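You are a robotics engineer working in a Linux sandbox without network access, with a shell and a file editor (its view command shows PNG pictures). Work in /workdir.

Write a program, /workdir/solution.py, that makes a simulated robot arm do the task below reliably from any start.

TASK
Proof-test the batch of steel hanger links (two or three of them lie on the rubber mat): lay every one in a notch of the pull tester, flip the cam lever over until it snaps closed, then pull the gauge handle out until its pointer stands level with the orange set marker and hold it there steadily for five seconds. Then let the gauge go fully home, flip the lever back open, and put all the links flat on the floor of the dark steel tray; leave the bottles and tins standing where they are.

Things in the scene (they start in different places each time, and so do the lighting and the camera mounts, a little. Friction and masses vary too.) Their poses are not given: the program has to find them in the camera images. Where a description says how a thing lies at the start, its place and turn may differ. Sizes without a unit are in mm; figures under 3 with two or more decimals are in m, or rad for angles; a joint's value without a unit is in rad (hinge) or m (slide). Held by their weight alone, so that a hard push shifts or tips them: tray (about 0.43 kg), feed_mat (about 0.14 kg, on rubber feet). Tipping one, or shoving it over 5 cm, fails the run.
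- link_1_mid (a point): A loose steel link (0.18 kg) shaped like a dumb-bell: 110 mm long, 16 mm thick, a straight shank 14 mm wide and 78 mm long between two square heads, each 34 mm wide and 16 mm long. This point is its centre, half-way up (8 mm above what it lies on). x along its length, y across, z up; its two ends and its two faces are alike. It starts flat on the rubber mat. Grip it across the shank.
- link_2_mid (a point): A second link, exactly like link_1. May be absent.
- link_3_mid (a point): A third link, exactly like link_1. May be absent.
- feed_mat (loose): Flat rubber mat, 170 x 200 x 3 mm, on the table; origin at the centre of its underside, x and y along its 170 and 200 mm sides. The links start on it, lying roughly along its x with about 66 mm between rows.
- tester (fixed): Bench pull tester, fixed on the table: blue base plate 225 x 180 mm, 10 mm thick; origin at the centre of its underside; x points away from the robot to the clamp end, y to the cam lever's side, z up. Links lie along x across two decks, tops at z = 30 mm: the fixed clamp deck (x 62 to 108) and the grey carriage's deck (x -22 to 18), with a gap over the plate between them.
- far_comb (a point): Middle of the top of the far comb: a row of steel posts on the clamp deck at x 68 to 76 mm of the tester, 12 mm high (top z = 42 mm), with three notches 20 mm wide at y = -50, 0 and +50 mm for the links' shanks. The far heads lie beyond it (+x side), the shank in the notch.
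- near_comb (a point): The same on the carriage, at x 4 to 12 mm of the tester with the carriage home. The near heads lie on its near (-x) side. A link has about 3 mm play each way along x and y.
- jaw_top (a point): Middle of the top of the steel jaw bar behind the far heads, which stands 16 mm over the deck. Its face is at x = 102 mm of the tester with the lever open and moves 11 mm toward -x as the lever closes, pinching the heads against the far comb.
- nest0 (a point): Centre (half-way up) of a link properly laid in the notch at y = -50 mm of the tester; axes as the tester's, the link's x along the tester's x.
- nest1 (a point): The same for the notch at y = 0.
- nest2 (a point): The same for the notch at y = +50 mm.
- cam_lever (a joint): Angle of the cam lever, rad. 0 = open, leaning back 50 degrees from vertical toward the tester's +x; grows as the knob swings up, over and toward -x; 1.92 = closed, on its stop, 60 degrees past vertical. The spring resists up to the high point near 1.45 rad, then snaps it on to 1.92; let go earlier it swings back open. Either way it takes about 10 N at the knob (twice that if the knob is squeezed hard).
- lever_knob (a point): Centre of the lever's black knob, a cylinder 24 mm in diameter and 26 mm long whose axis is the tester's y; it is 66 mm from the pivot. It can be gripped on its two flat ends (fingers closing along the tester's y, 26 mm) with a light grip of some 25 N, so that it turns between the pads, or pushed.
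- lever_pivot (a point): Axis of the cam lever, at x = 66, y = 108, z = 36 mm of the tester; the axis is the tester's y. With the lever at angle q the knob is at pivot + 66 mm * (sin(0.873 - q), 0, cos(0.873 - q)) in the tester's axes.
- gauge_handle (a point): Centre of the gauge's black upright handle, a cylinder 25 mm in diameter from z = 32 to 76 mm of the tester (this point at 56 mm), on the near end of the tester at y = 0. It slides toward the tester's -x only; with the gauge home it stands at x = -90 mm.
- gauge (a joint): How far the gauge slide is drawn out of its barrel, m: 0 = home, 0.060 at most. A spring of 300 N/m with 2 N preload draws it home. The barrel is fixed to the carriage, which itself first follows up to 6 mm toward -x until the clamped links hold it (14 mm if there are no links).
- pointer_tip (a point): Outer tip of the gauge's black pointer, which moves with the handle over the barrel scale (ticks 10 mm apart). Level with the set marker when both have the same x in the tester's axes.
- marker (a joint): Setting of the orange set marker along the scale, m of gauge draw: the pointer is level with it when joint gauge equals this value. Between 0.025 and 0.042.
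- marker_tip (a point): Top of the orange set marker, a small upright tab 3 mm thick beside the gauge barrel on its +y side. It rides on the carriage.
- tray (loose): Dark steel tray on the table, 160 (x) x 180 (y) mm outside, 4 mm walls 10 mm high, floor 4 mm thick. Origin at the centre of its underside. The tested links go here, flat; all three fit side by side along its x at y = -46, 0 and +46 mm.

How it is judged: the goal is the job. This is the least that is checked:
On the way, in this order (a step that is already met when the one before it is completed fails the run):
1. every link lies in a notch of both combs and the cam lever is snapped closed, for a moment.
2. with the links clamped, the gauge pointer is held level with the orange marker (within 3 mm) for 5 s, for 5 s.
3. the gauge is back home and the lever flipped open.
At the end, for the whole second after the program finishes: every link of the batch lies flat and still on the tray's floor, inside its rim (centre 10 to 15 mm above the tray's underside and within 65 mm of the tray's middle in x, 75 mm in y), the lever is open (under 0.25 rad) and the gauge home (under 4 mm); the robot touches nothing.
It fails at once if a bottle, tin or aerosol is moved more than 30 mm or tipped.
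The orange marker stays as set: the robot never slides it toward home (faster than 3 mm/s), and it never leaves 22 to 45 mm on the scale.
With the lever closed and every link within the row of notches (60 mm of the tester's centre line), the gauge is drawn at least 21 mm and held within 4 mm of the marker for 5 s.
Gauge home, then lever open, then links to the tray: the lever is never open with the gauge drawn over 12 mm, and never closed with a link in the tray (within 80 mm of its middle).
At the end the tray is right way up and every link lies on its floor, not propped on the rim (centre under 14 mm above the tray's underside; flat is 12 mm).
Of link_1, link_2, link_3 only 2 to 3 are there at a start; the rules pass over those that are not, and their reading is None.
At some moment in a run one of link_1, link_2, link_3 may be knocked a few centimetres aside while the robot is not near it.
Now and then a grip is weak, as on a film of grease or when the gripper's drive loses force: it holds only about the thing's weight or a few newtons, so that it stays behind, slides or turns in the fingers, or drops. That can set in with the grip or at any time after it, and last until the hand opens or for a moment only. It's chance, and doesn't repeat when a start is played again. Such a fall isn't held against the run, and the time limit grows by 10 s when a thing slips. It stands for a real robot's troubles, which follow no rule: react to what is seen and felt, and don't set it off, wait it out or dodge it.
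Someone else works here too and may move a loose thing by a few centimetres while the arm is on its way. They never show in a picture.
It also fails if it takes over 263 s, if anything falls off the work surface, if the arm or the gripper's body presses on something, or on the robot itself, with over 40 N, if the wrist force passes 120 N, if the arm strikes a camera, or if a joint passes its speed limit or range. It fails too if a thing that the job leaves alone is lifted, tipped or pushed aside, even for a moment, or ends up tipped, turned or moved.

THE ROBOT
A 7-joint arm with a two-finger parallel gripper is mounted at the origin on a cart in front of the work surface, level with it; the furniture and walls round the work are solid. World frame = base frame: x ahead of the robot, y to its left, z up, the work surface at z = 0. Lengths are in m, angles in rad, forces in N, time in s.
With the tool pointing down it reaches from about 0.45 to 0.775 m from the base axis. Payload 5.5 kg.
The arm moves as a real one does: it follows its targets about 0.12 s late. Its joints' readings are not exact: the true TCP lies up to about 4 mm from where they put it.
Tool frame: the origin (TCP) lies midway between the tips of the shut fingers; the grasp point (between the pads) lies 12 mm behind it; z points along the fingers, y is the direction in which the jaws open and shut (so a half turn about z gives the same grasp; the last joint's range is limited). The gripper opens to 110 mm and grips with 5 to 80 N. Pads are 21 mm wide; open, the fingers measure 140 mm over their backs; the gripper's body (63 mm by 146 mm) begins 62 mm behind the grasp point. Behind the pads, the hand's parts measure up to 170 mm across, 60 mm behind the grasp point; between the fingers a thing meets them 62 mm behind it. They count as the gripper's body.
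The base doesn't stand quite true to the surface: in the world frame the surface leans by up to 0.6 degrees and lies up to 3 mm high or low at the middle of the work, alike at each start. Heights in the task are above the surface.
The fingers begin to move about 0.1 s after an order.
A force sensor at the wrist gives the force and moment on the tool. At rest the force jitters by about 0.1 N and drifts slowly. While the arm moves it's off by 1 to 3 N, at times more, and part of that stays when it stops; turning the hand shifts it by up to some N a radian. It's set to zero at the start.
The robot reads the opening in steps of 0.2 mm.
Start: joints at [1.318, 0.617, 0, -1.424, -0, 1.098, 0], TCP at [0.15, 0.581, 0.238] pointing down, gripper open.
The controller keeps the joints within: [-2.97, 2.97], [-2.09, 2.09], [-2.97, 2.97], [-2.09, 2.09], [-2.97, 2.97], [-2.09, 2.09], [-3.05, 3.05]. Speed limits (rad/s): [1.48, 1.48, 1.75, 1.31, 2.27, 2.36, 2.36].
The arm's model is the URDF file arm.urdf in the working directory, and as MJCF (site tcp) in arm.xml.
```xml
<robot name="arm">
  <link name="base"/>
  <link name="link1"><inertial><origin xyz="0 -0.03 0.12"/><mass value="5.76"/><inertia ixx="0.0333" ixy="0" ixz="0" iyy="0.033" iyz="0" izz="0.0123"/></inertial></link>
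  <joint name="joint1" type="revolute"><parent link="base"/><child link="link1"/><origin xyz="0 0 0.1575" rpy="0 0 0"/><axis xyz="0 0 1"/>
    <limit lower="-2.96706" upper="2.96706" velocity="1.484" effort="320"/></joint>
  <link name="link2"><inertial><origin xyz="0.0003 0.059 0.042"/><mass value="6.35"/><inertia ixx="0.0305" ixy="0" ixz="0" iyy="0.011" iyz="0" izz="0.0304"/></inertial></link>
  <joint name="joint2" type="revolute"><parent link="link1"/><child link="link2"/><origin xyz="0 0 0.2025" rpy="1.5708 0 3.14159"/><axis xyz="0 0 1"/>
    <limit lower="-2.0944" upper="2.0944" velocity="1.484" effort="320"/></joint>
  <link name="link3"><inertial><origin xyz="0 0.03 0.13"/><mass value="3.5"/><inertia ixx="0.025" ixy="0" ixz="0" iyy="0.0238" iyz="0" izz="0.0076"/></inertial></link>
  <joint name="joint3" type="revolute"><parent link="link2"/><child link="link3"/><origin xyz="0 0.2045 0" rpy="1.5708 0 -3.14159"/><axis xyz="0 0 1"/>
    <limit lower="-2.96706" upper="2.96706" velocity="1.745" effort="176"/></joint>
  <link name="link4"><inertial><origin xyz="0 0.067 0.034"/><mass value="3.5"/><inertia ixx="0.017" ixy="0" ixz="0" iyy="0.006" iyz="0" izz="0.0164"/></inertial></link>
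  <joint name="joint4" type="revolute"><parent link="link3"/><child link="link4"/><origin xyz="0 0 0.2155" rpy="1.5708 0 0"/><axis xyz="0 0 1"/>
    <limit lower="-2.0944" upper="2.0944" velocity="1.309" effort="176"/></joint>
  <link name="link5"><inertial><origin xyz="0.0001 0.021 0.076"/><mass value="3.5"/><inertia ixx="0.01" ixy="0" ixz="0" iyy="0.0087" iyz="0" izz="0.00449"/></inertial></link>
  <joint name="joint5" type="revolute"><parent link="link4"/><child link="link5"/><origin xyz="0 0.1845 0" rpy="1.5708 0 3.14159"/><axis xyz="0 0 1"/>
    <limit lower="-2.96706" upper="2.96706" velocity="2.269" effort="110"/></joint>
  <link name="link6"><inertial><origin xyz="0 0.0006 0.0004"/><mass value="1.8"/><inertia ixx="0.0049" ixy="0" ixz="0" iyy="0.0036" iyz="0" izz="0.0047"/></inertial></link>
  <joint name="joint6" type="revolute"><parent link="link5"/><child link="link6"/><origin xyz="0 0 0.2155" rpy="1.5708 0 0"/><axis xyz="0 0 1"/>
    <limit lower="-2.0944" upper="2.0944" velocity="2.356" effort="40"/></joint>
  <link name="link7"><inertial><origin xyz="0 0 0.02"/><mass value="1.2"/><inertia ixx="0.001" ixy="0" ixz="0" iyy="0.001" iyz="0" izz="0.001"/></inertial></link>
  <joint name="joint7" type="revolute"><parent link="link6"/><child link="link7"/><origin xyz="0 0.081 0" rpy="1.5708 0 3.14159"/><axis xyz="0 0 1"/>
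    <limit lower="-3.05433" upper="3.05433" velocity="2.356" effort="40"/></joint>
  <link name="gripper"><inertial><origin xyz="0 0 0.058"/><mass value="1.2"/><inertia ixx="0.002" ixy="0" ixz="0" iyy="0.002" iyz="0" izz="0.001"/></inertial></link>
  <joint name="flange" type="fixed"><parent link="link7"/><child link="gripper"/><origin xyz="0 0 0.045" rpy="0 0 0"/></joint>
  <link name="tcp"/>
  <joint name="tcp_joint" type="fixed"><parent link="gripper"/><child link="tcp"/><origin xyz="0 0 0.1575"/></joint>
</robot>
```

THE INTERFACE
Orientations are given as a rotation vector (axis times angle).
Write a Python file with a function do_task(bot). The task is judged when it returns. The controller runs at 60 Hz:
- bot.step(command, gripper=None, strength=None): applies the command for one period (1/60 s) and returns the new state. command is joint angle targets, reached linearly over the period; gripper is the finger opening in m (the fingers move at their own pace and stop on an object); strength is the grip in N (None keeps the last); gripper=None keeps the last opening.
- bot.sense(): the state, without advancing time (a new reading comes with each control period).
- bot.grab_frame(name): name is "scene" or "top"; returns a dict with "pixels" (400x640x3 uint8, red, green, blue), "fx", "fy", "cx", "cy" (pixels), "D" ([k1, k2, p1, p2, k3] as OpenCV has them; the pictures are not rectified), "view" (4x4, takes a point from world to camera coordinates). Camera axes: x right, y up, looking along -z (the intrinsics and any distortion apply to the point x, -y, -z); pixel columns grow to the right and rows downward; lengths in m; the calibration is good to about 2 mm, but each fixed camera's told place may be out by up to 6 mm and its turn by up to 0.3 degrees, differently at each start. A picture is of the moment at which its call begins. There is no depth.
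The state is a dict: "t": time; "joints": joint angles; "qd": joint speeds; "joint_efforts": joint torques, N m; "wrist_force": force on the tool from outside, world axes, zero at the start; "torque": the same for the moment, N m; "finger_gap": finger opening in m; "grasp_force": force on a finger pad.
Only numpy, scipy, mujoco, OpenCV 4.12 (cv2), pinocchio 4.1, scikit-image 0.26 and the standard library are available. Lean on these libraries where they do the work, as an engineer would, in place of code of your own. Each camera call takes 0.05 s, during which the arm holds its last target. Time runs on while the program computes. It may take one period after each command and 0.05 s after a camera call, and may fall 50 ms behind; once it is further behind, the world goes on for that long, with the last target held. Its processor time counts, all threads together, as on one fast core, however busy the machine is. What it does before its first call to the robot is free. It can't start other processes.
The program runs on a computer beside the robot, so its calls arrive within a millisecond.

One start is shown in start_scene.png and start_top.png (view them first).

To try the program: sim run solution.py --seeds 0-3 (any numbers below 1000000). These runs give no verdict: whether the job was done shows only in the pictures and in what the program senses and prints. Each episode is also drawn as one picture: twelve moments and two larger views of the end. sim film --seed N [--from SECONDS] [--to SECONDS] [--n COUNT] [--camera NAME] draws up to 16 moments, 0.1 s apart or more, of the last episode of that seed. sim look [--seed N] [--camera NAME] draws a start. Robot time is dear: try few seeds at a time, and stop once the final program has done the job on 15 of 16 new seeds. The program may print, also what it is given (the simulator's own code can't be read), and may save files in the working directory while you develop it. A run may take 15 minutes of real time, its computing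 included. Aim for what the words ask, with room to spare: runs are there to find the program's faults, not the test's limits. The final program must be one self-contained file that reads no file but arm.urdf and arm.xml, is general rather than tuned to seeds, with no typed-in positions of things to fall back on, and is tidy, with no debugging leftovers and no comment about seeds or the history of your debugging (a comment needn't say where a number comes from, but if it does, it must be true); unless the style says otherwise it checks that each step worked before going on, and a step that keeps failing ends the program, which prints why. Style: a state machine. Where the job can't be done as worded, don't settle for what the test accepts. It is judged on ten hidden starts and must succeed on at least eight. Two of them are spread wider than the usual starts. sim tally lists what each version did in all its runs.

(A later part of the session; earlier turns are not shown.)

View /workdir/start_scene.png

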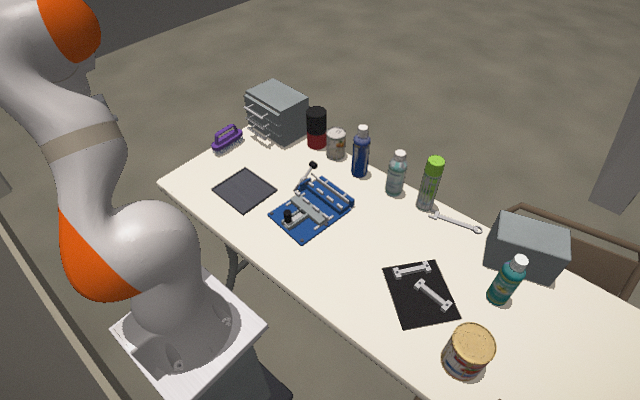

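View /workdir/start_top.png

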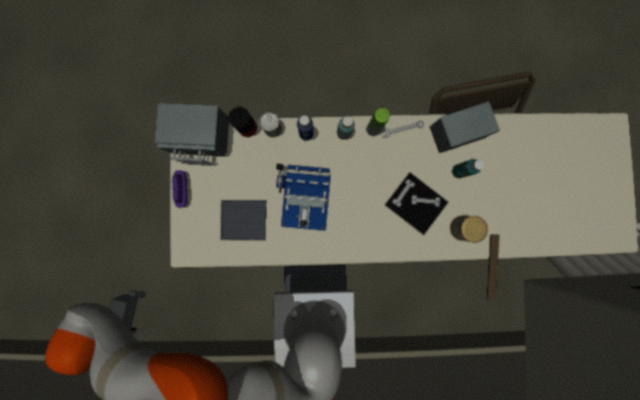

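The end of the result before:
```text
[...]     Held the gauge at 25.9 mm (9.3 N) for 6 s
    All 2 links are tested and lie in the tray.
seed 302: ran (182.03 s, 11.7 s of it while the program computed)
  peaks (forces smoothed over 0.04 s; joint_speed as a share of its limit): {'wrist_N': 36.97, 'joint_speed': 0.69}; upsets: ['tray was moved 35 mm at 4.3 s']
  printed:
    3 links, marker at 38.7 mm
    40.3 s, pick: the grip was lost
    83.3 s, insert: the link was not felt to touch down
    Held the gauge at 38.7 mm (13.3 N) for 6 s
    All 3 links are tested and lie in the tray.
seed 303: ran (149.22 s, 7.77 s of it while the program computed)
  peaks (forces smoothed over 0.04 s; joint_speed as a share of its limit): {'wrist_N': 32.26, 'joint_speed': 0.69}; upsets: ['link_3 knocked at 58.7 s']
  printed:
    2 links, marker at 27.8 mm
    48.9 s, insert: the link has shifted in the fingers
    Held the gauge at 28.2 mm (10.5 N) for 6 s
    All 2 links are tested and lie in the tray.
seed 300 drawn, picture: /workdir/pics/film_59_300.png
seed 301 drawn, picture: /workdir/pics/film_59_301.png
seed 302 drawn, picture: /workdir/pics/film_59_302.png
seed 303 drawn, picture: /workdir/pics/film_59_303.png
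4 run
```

```bash
cd /workdir; sim run solution.py --seeds 304-309 --film | grep -v drawn
```

```text
seed 304: ran (161.32 s, 10.57 s of it while the program computed)
  peaks (forces smoothed over 0.04 s; joint_speed as a share of its limit): {'wrist_N': 42.97, 'joint_speed': 0.69}
  printed:
    3 links, marker at 29.8 mm
    Held the gauge at 29.0 mm (10.4 N) for 6 s
    All 3 links are tested and lie in the tray.
seed 305: ran (160.61 s, 10.22 s of it while the program computed)
  peaks (forces smoothed over 0.04 s; joint_speed as a share of its limit): {'wrist_N': 30.2, 'joint_speed': 0.69}; upsets: ['tray was moved 32 mm at 2.5 s', 'link_1 knocked at 17.0 s']
  printed:
    3 links, marker at 33.7 mm
    Held the gauge at 33.8 mm (11.7 N) for 6 s
    All 3 links are tested and lie in the tray.
seed 306: ran (136.23 s, 7.83 s of it while the program computed)
  peaks (forces smoothed over 0.04 s; joint_speed as a share of its limit): {'wrist_N': 33.77, 'joint_speed': 0.69}; upsets: ['tray was moved 31 mm at 3.2 s']
  printed:
    2 links, marker at 38.6 mm
    Held the gauge at 37.4 mm (13.1 N) for 6 s
    98.6 s, pick: the grip was lost
    All 2 links are tested and lie in the tray.
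seed 307: ran (172.66 s, 10.66 s of it while the program computed)
  peaks (forces smoothed over 0.04 s; joint_speed as a share of its limit): {'wrist_N': 39.85, 'joint_speed': 0.69}
  printed:
    3 links, marker at 34.0 mm
    25.7 s, pick: the grip was lost
    81.2 s, insert: the link was not felt to touch down
    Held the gauge at 33.5 mm (11.5 N) for 6 s
    All 3 links are tested and lie in the tray.
seed 308: ran (124.52 s, 6.56 s of it while the program computed)
  peaks (forces smoothed over 0.04 s; joint_speed as a share of its limit): {'wrist_N': 33.17, 'joint_speed': 0.69}; upsets: ['tray was moved 21 mm at 42.5 s', 'link_1 knocked at 47.3 s']
  printed:
    2 links, marker at 36.5 mm
    Held the gauge at 36.3 mm (12.8 N) for 6 s
    All 2 links are tested and lie in the tray.
seed 309: ran (164.97 s, 11.18 s of it while the program computed)
  peaks (forces smoothed over 0.04 s; joint_speed as a share of its limit): {'wrist_N': 34.09, 'joint_speed': 0.69}; upsets: ['link_1 knocked at 36.1 s']
  printed:
    3 links, marker at 39.8 mm
    39.7 s, pick: the hand came down on something beside the link
    Held the gauge at 39.3 mm (13.6 N) for 6 s
    All 3 links are tested and lie in the tray.
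6 run
```

```bash
cd /workdir && md5sum solution.py && sim run solution.py --seeds 310-314 --film 2>&1 | tail -80
```

```text
9ea6ab63a07c70fca93331e8e49153e8  solution.py
seed 310: ran (122.66 s, 6.26 s of it while the program computed)
  peaks (forces smoothed over 0.04 s; joint_speed as a share of its limit): {'wrist_N': 28.47, 'joint_speed': 0.69}
  printed:
    2 links, marker at 36.2 mm
    Held the gauge at 36.6 mm (13.2 N) for 6 s
    All 2 links are tested and lie in the tray.
seed 311: ran (123.67 s, 7.41 s of it while the program computed)
  peaks (forces smoothed over 0.04 s; joint_speed as a share of its limit): {'wrist_N': 33.05, 'joint_speed': 0.69}; upsets: ['link_2 knocked at 32.8 s']
  printed:
    2 links, marker at 38.9 mm
    Held the gauge at 38.4 mm (13.2 N) for 6 s
    All 2 links are tested and lie in the tray.
seed 312: ran (163.39 s, 10.66 s of it while the program computed)
  peaks (forces smoothed over 0.04 s; joint_speed as a share of its limit): {'wrist_N': 37.28, 'joint_speed': 0.69}; upsets: ['link_1 knocked at 19.4 s', 'tray was moved 31 mm at 90.0 s']
  printed:
    3 links, marker at 29.5 mm
    23.3 s, pick: the hand came down on something beside the link
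    Held the gauge at 29.3 mm (10.2 N) for 6 s
    All 3 links are tested and lie in the tray.
seed 313: ran (177.36 s, 10.71 s of it while the program computed)
  peaks (forces smoothed over 0.04 s; joint_speed as a share of its limit): {'wrist_N': 35.53, 'joint_speed': 0.7}; upsets: ['tray was moved 16 mm at 2.3 s', 'link_3 knocked at 50.3 s']
  printed:
    3 links, marker at 33.8 mm
    Held the gauge at 33.8 mm (11.7 N) for 6 s
    All 3 links are tested and lie in the tray.
seed 314: ran (124.88 s, 7.55 s of it while the program computed)
  peaks (forces smoothed over 0.04 s; joint_speed as a share of its limit): {'wrist_N': 28.91, 'joint_speed': 0.69}; upsets: ['link_2 knocked at 34.0 s', 'tray was moved 18 mm at 43.2 s']
  printed:
    2 links, marker at 37.1 mm
    Held the gauge at 36.3 mm (12.2 N) for 6 s
    All 2 links are tested and lie in the tray.
seed 310 drawn, picture: /workdir/pics/film_70_310.png
seed 311 drawn, picture: /workdir/pics/film_70_311.png
seed 312 drawn, picture: /workdir/pics/film_70_312.png
seed 313 drawn, picture: /workdir/pics/film_70_313.png
seed 314 drawn, picture: /workdir/pics/film_70_314.png
5 run
```

```bash
cd /workdir && python3 -c "
import cv2,glob,numpy as np
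ims=[]
for s in range(300,315):
    f=sorted(glob.glob(f'pics/film_*_{s}.png'))[-1]
    im=cv2.imread(f); print(f,im.shape)
    ims.append((s,im))
for k in range(0,15,4):
    rows=[]
    for s,im in ims[k:k+4]:
        b=im[-450:].copy(); cv2.putText(b,str(s),(560,40),0,1,(0,0,255),2); rows.append(b)
    cv2.imwrite(f'pics/end_{k//4}.png',np.vstack(rows))
"; sim tally | tail -20
```

View /workdir/pics/end_0.png

```text
pics/film_59_300.png (1125, 1200, 3)
pics/film_59_301.png (1125, 1200, 3)
pics/film_59_302.png (1125, 1200, 3)
pics/film_59_303.png (1125, 1200, 3)
pics/film_65_304.png (1125, 1200, 3)
pics/film_65_305.png (1125, 1200, 3)
pics/film_65_306.png (1125, 1200, 3)
pics/film_65_307.png (1125, 1200, 3)
pics/film_65_308.png (1125, 1200, 3)
pics/film_65_309.png (1125, 1200, 3)
pics/film_70_310.png (1125, 1200, 3)
pics/film_70_311.png (1125, 1200, 3)
pics/film_70_312.png (1125, 1200, 3)
pics/film_70_313.png (1125, 1200, 3)
pics/film_70_314.png (1125, 1200, 3)
versions 1-3: 29 runs
version 4, dev/trial.py: 7 runs, on seeds 0,5-6,9,11,106,129; peak wrist force 60 N, highest fall 1 mm, largest shift of a thing to be left alone 0 mm
version 5, dev/trial.py: 3 runs, on seeds 7,11,123; peak wrist force 29 N, highest fall 0 mm, largest shift of a thing to be left alone 0 mm
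version 6, dev/trial.py: 4 runs, on seeds 2,7-8,121; peak wrist force 33 N, highest fall 84 mm, largest shift of a thing to be left alone 0 mm
version 7, dev/trial.py: 2 runs, on seeds 7,125; peak wrist force 28 N, highest fall 84 mm, largest shift of a thing to be left alone 0 mm
version 8, dev/trial.py: 1 runs, on seeds 125; peak wrist force 27 N, highest fall 83 mm, largest shift of a thing to be left alone 62 mm
version 9, dev/trial.py: 1 runs, on seeds 105; peak wrist force 41 N, highest fall 0 mm, largest shift of a thing to be left alone 0 mm
version 10, dev/trial.py: 1 runs, on seeds 105; peak wrist force 30 N, highest fall 91 mm, largest shift of a thing to be left alone 0 mm
version 11, dev/trial.py: 1 runs, on seeds 125; peak wrist force 27 N, highest fall 79 mm, largest shift of a thing to be left alone 0 mm
version 12, dev/trial.py: 1 runs, on seeds 125; peak wrist force 27 N, highest fall 104 mm, largest shift of a thing to be left alone 12 mm
version 13, dev/trial.py: 4 runs, on seeds 200-203; peak wrist force 36 N, highest fall 0 mm, largest shift of a thing to be left alone 0 mm
version 14, dev/trial.py: 1 runs, on seeds 201; peak wrist force 31 N, highest fall 0 mm, largest shift of a thing to be left alone 0 mm
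version 15, solution.py as it stands: 15 runs, on seeds 300-314; peak wrist force 43 N, highest fall 2 mm, largest shift of a thing to be left alone 2 mm
```

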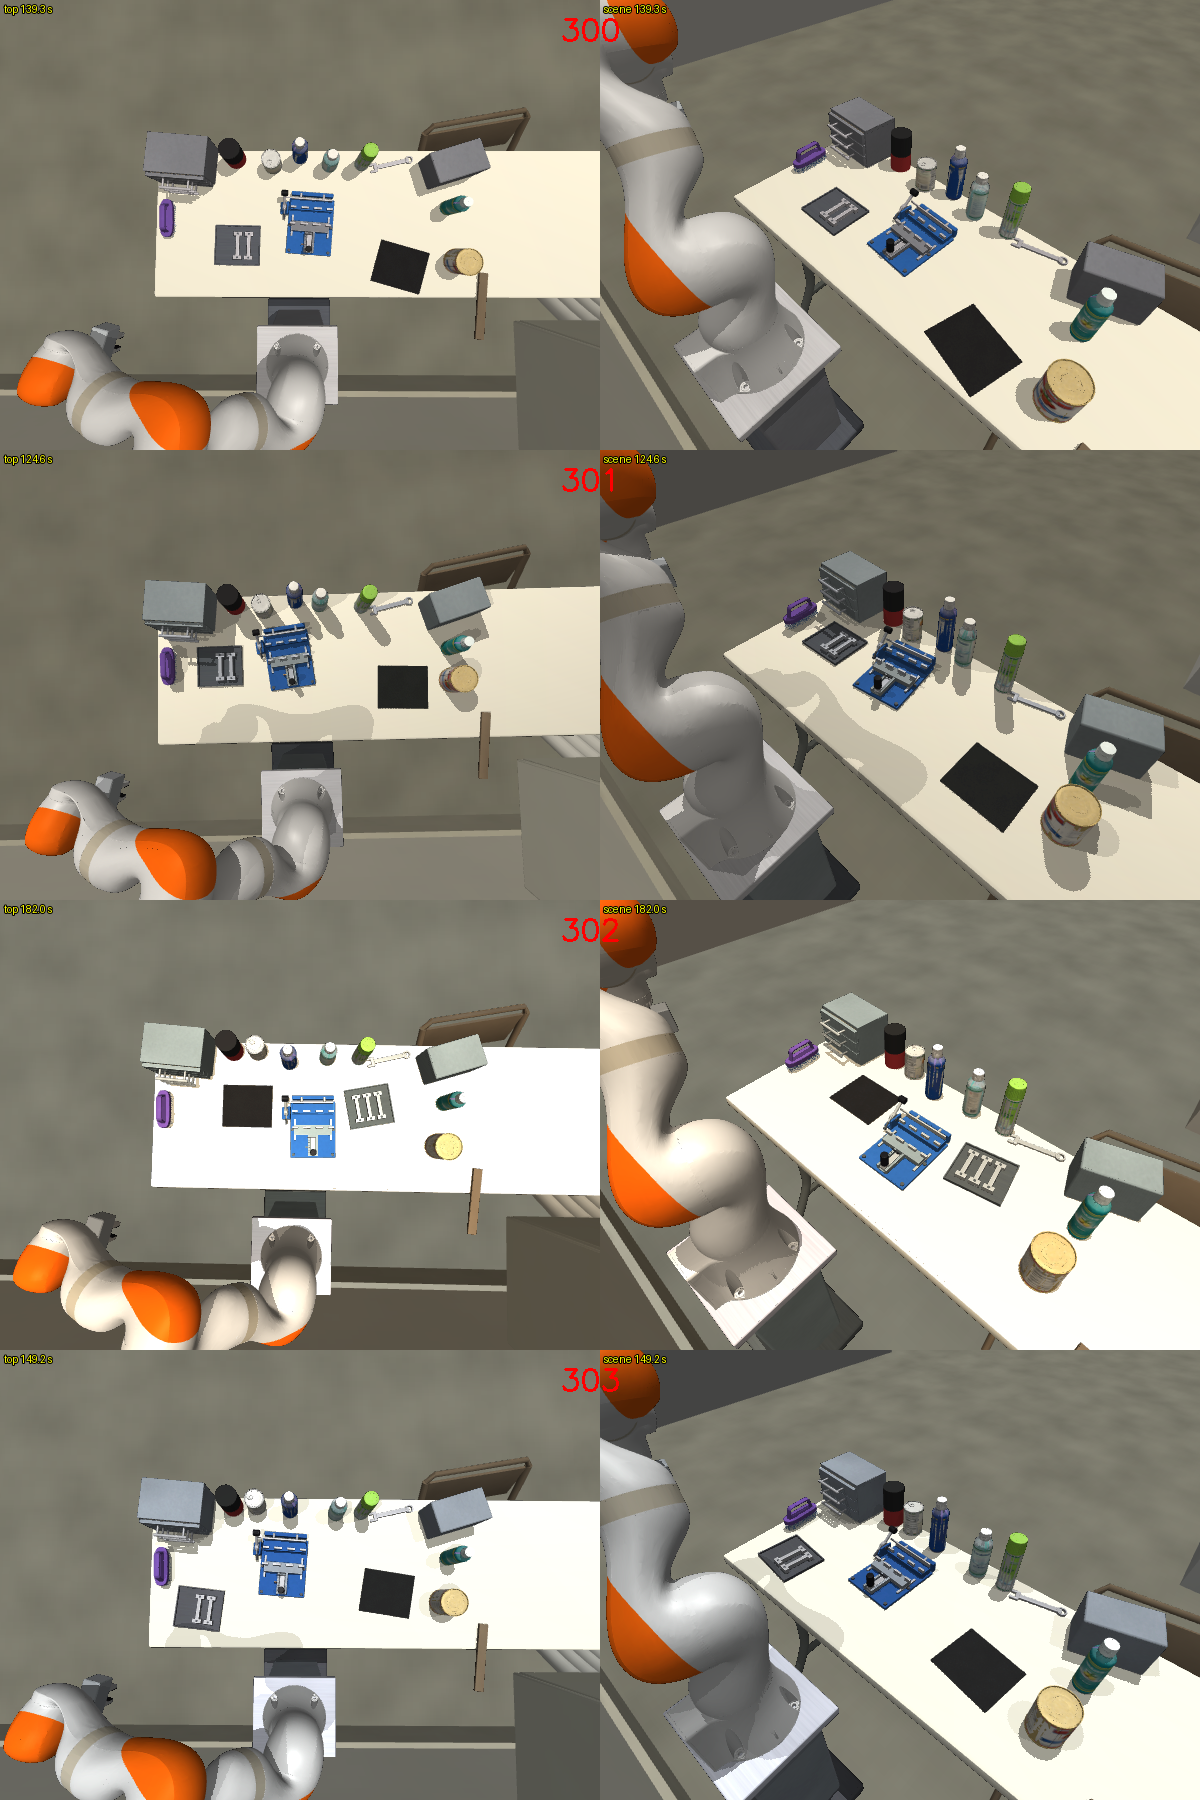

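View /workdir/pics/end_1.png

View /workdir/pics/end_2.png

View /workdir/pics/end_3.png

```bash
cd /workdir && sim tally; sim tally --help; sim film --help; wc -l solution.py; grep -l "seed 30[0-9]" /tmp/bash_jobs.*/*/stdout | xargs grep -h -A1 "^seed 30[0-9]: "
```

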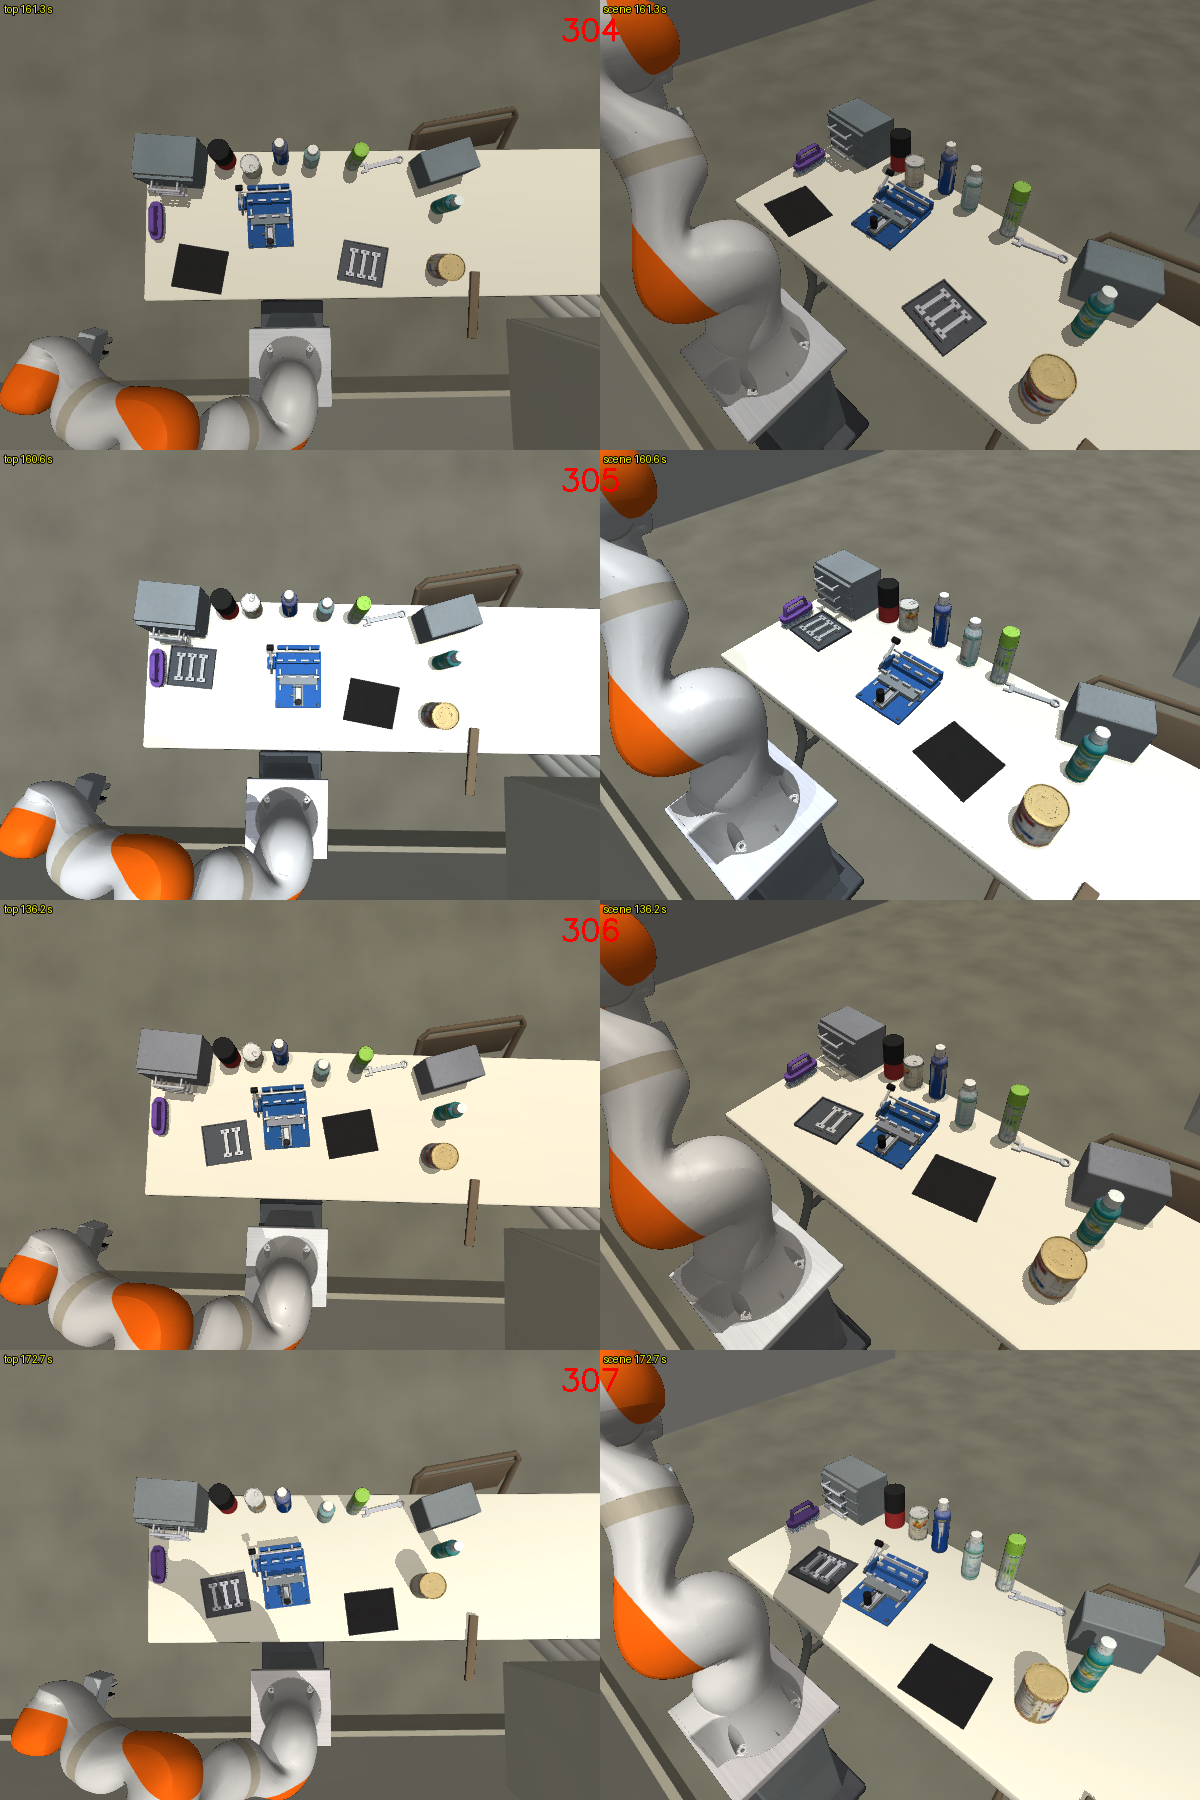

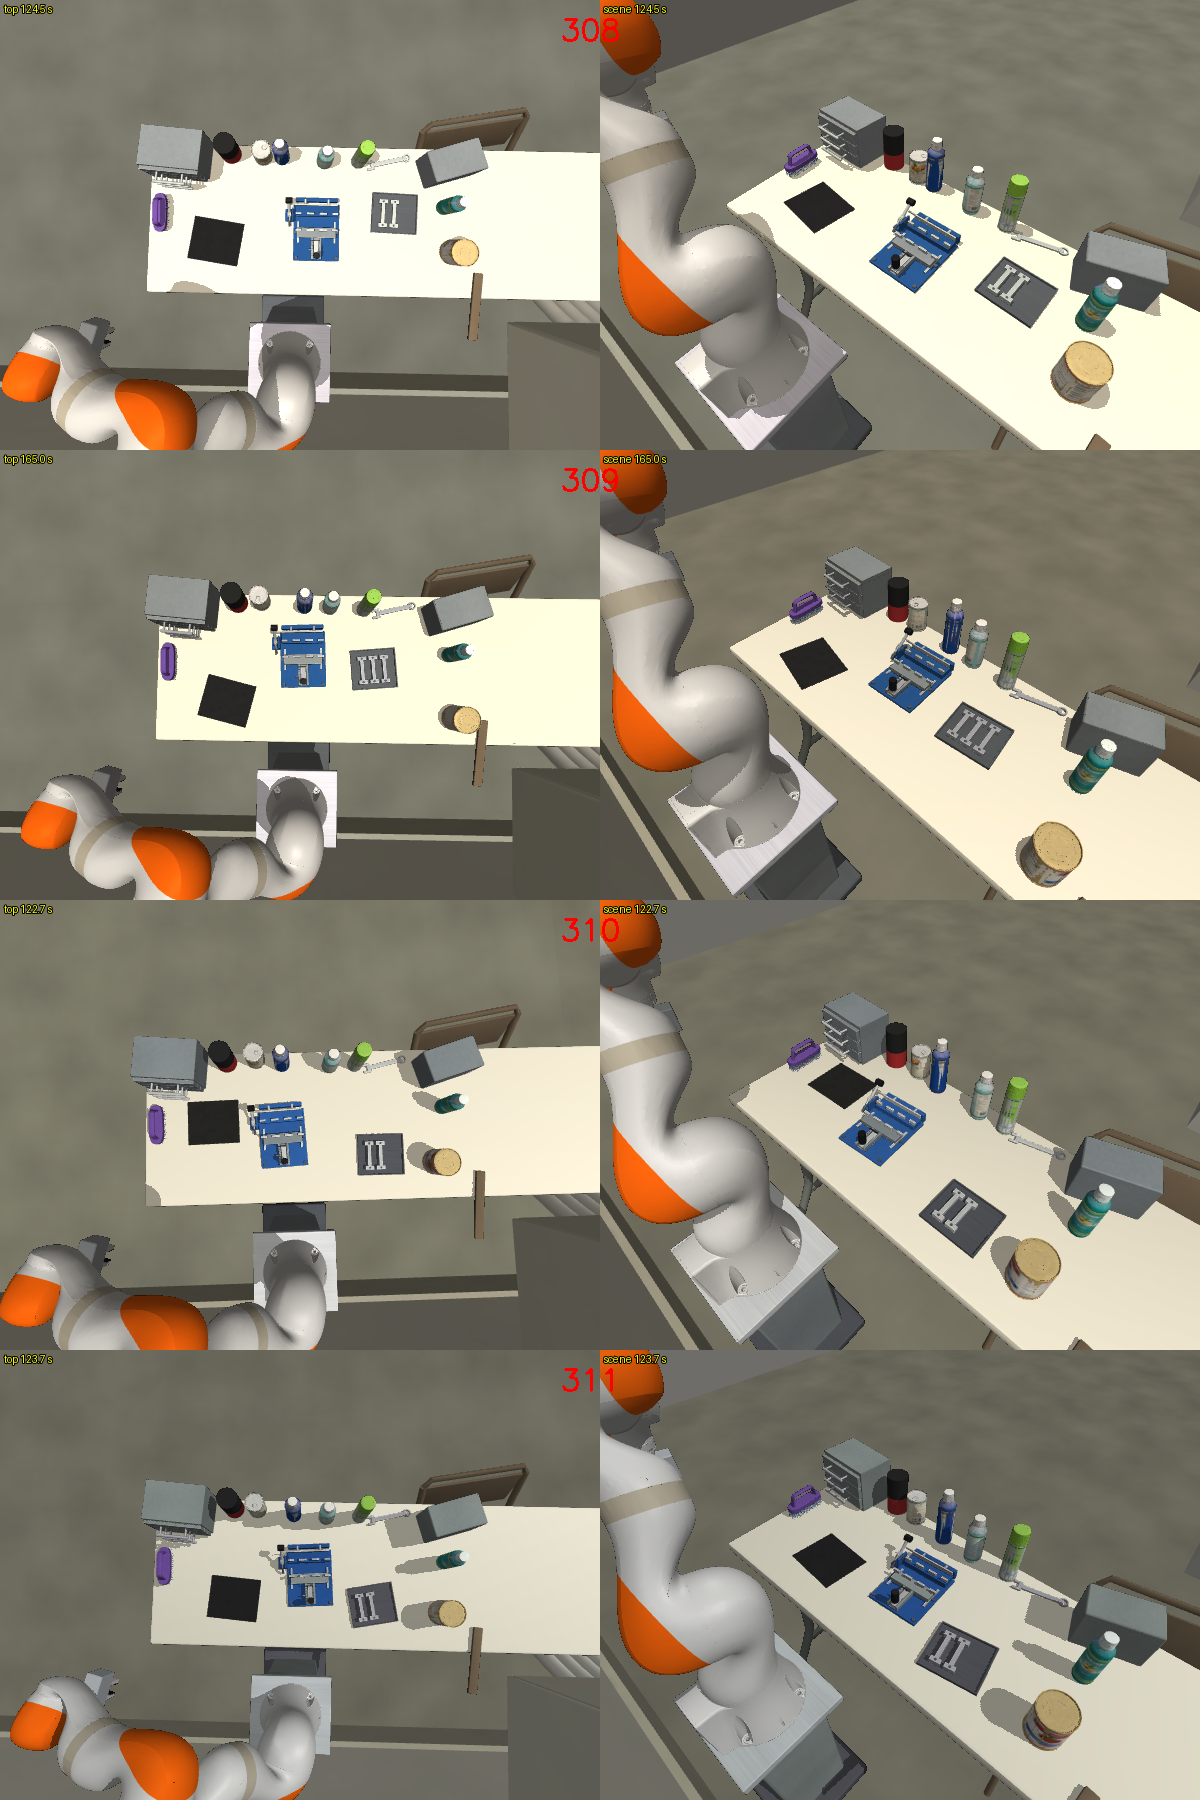

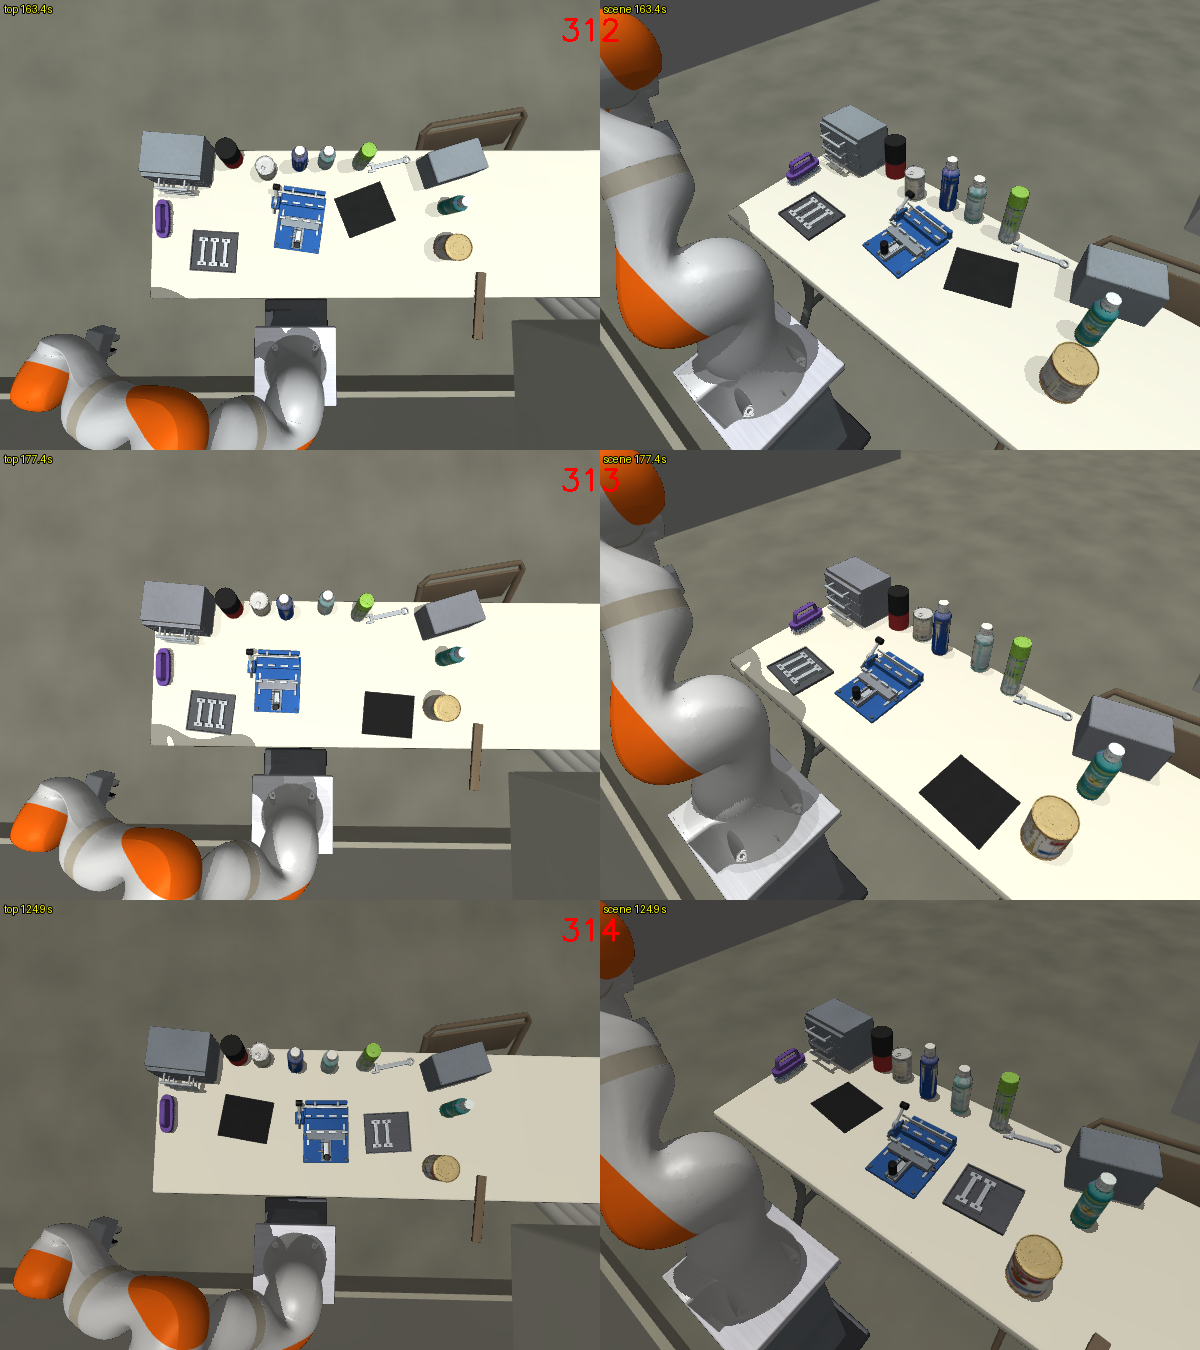

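```text
versions 1-3: 29 runs
version 4, dev/trial.py: 7 runs, on seeds 0,5-6,9,11,106,129; peak wrist force 60 N, highest fall 1 mm, largest shift of a thing to be left alone 0 mm
version 5, dev/trial.py: 3 runs, on seeds 7,11,123; peak wrist force 29 N, highest fall 0 mm, largest shift of a thing to be left alone 0 mm
version 6, dev/trial.py: 4 runs, on seeds 2,7-8,121; peak wrist force 33 N, highest fall 84 mm, largest shift of a thing to be left alone 0 mm
version 7, dev/trial.py: 2 runs, on seeds 7,125; peak wrist force 28 N, highest fall 84 mm, largest shift of a thing to be left alone 0 mm
version 8, dev/trial.py: 1 runs, on seeds 125; peak wrist force 27 N, highest fall 83 mm, largest shift of a thing to be left alone 62 mm
version 9, dev/trial.py: 1 runs, on seeds 105; peak wrist force 41 N, highest fall 0 mm, largest shift of a thing to be left alone 0 mm
version 10, dev/trial.py: 1 runs, on seeds 105; peak wrist force 30 N, highest fall 91 mm, largest shift of a thing to be left alone 0 mm
version 11, dev/trial.py: 1 runs, on seeds 125; peak wrist force 27 N, highest fall 79 mm, largest shift of a thing to be left alone 0 mm
version 12, dev/trial.py: 1 runs, on seeds 125; peak wrist force 27 N, highest fall 104 mm, largest shift of a thing to be left alone 12 mm
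version 13, dev/trial.py: 4 runs, on seeds 200-203; peak wrist force 36 N, highest fall 0 mm, largest shift of a thing to be left alone 0 mm
version 14, dev/trial.py: 1 runs, on seeds 201; peak wrist force 31 N, highest fall 0 mm, largest shift of a thing to be left alone 0 mm
version 15, solution.py as it stands: 15 runs, on seeds 300-314; peak wrist force 43 N, highest fall 2 mm, largest shift of a thing to be left alone 2 mm
usage: sim tally [-h] [program]

positional arguments:
  program

options:
  -h, --help  show this help message and exit
usage: sim film [-h] [--seed SEED] [--from START] [--to STOP] [--n N]
                [--camera CAMERA]

options:
  -h, --help       show this help message and exit
  --seed SEED
  --from START
  --to STOP
  --n N
  --camera CAMERA
1130 solution.py
```

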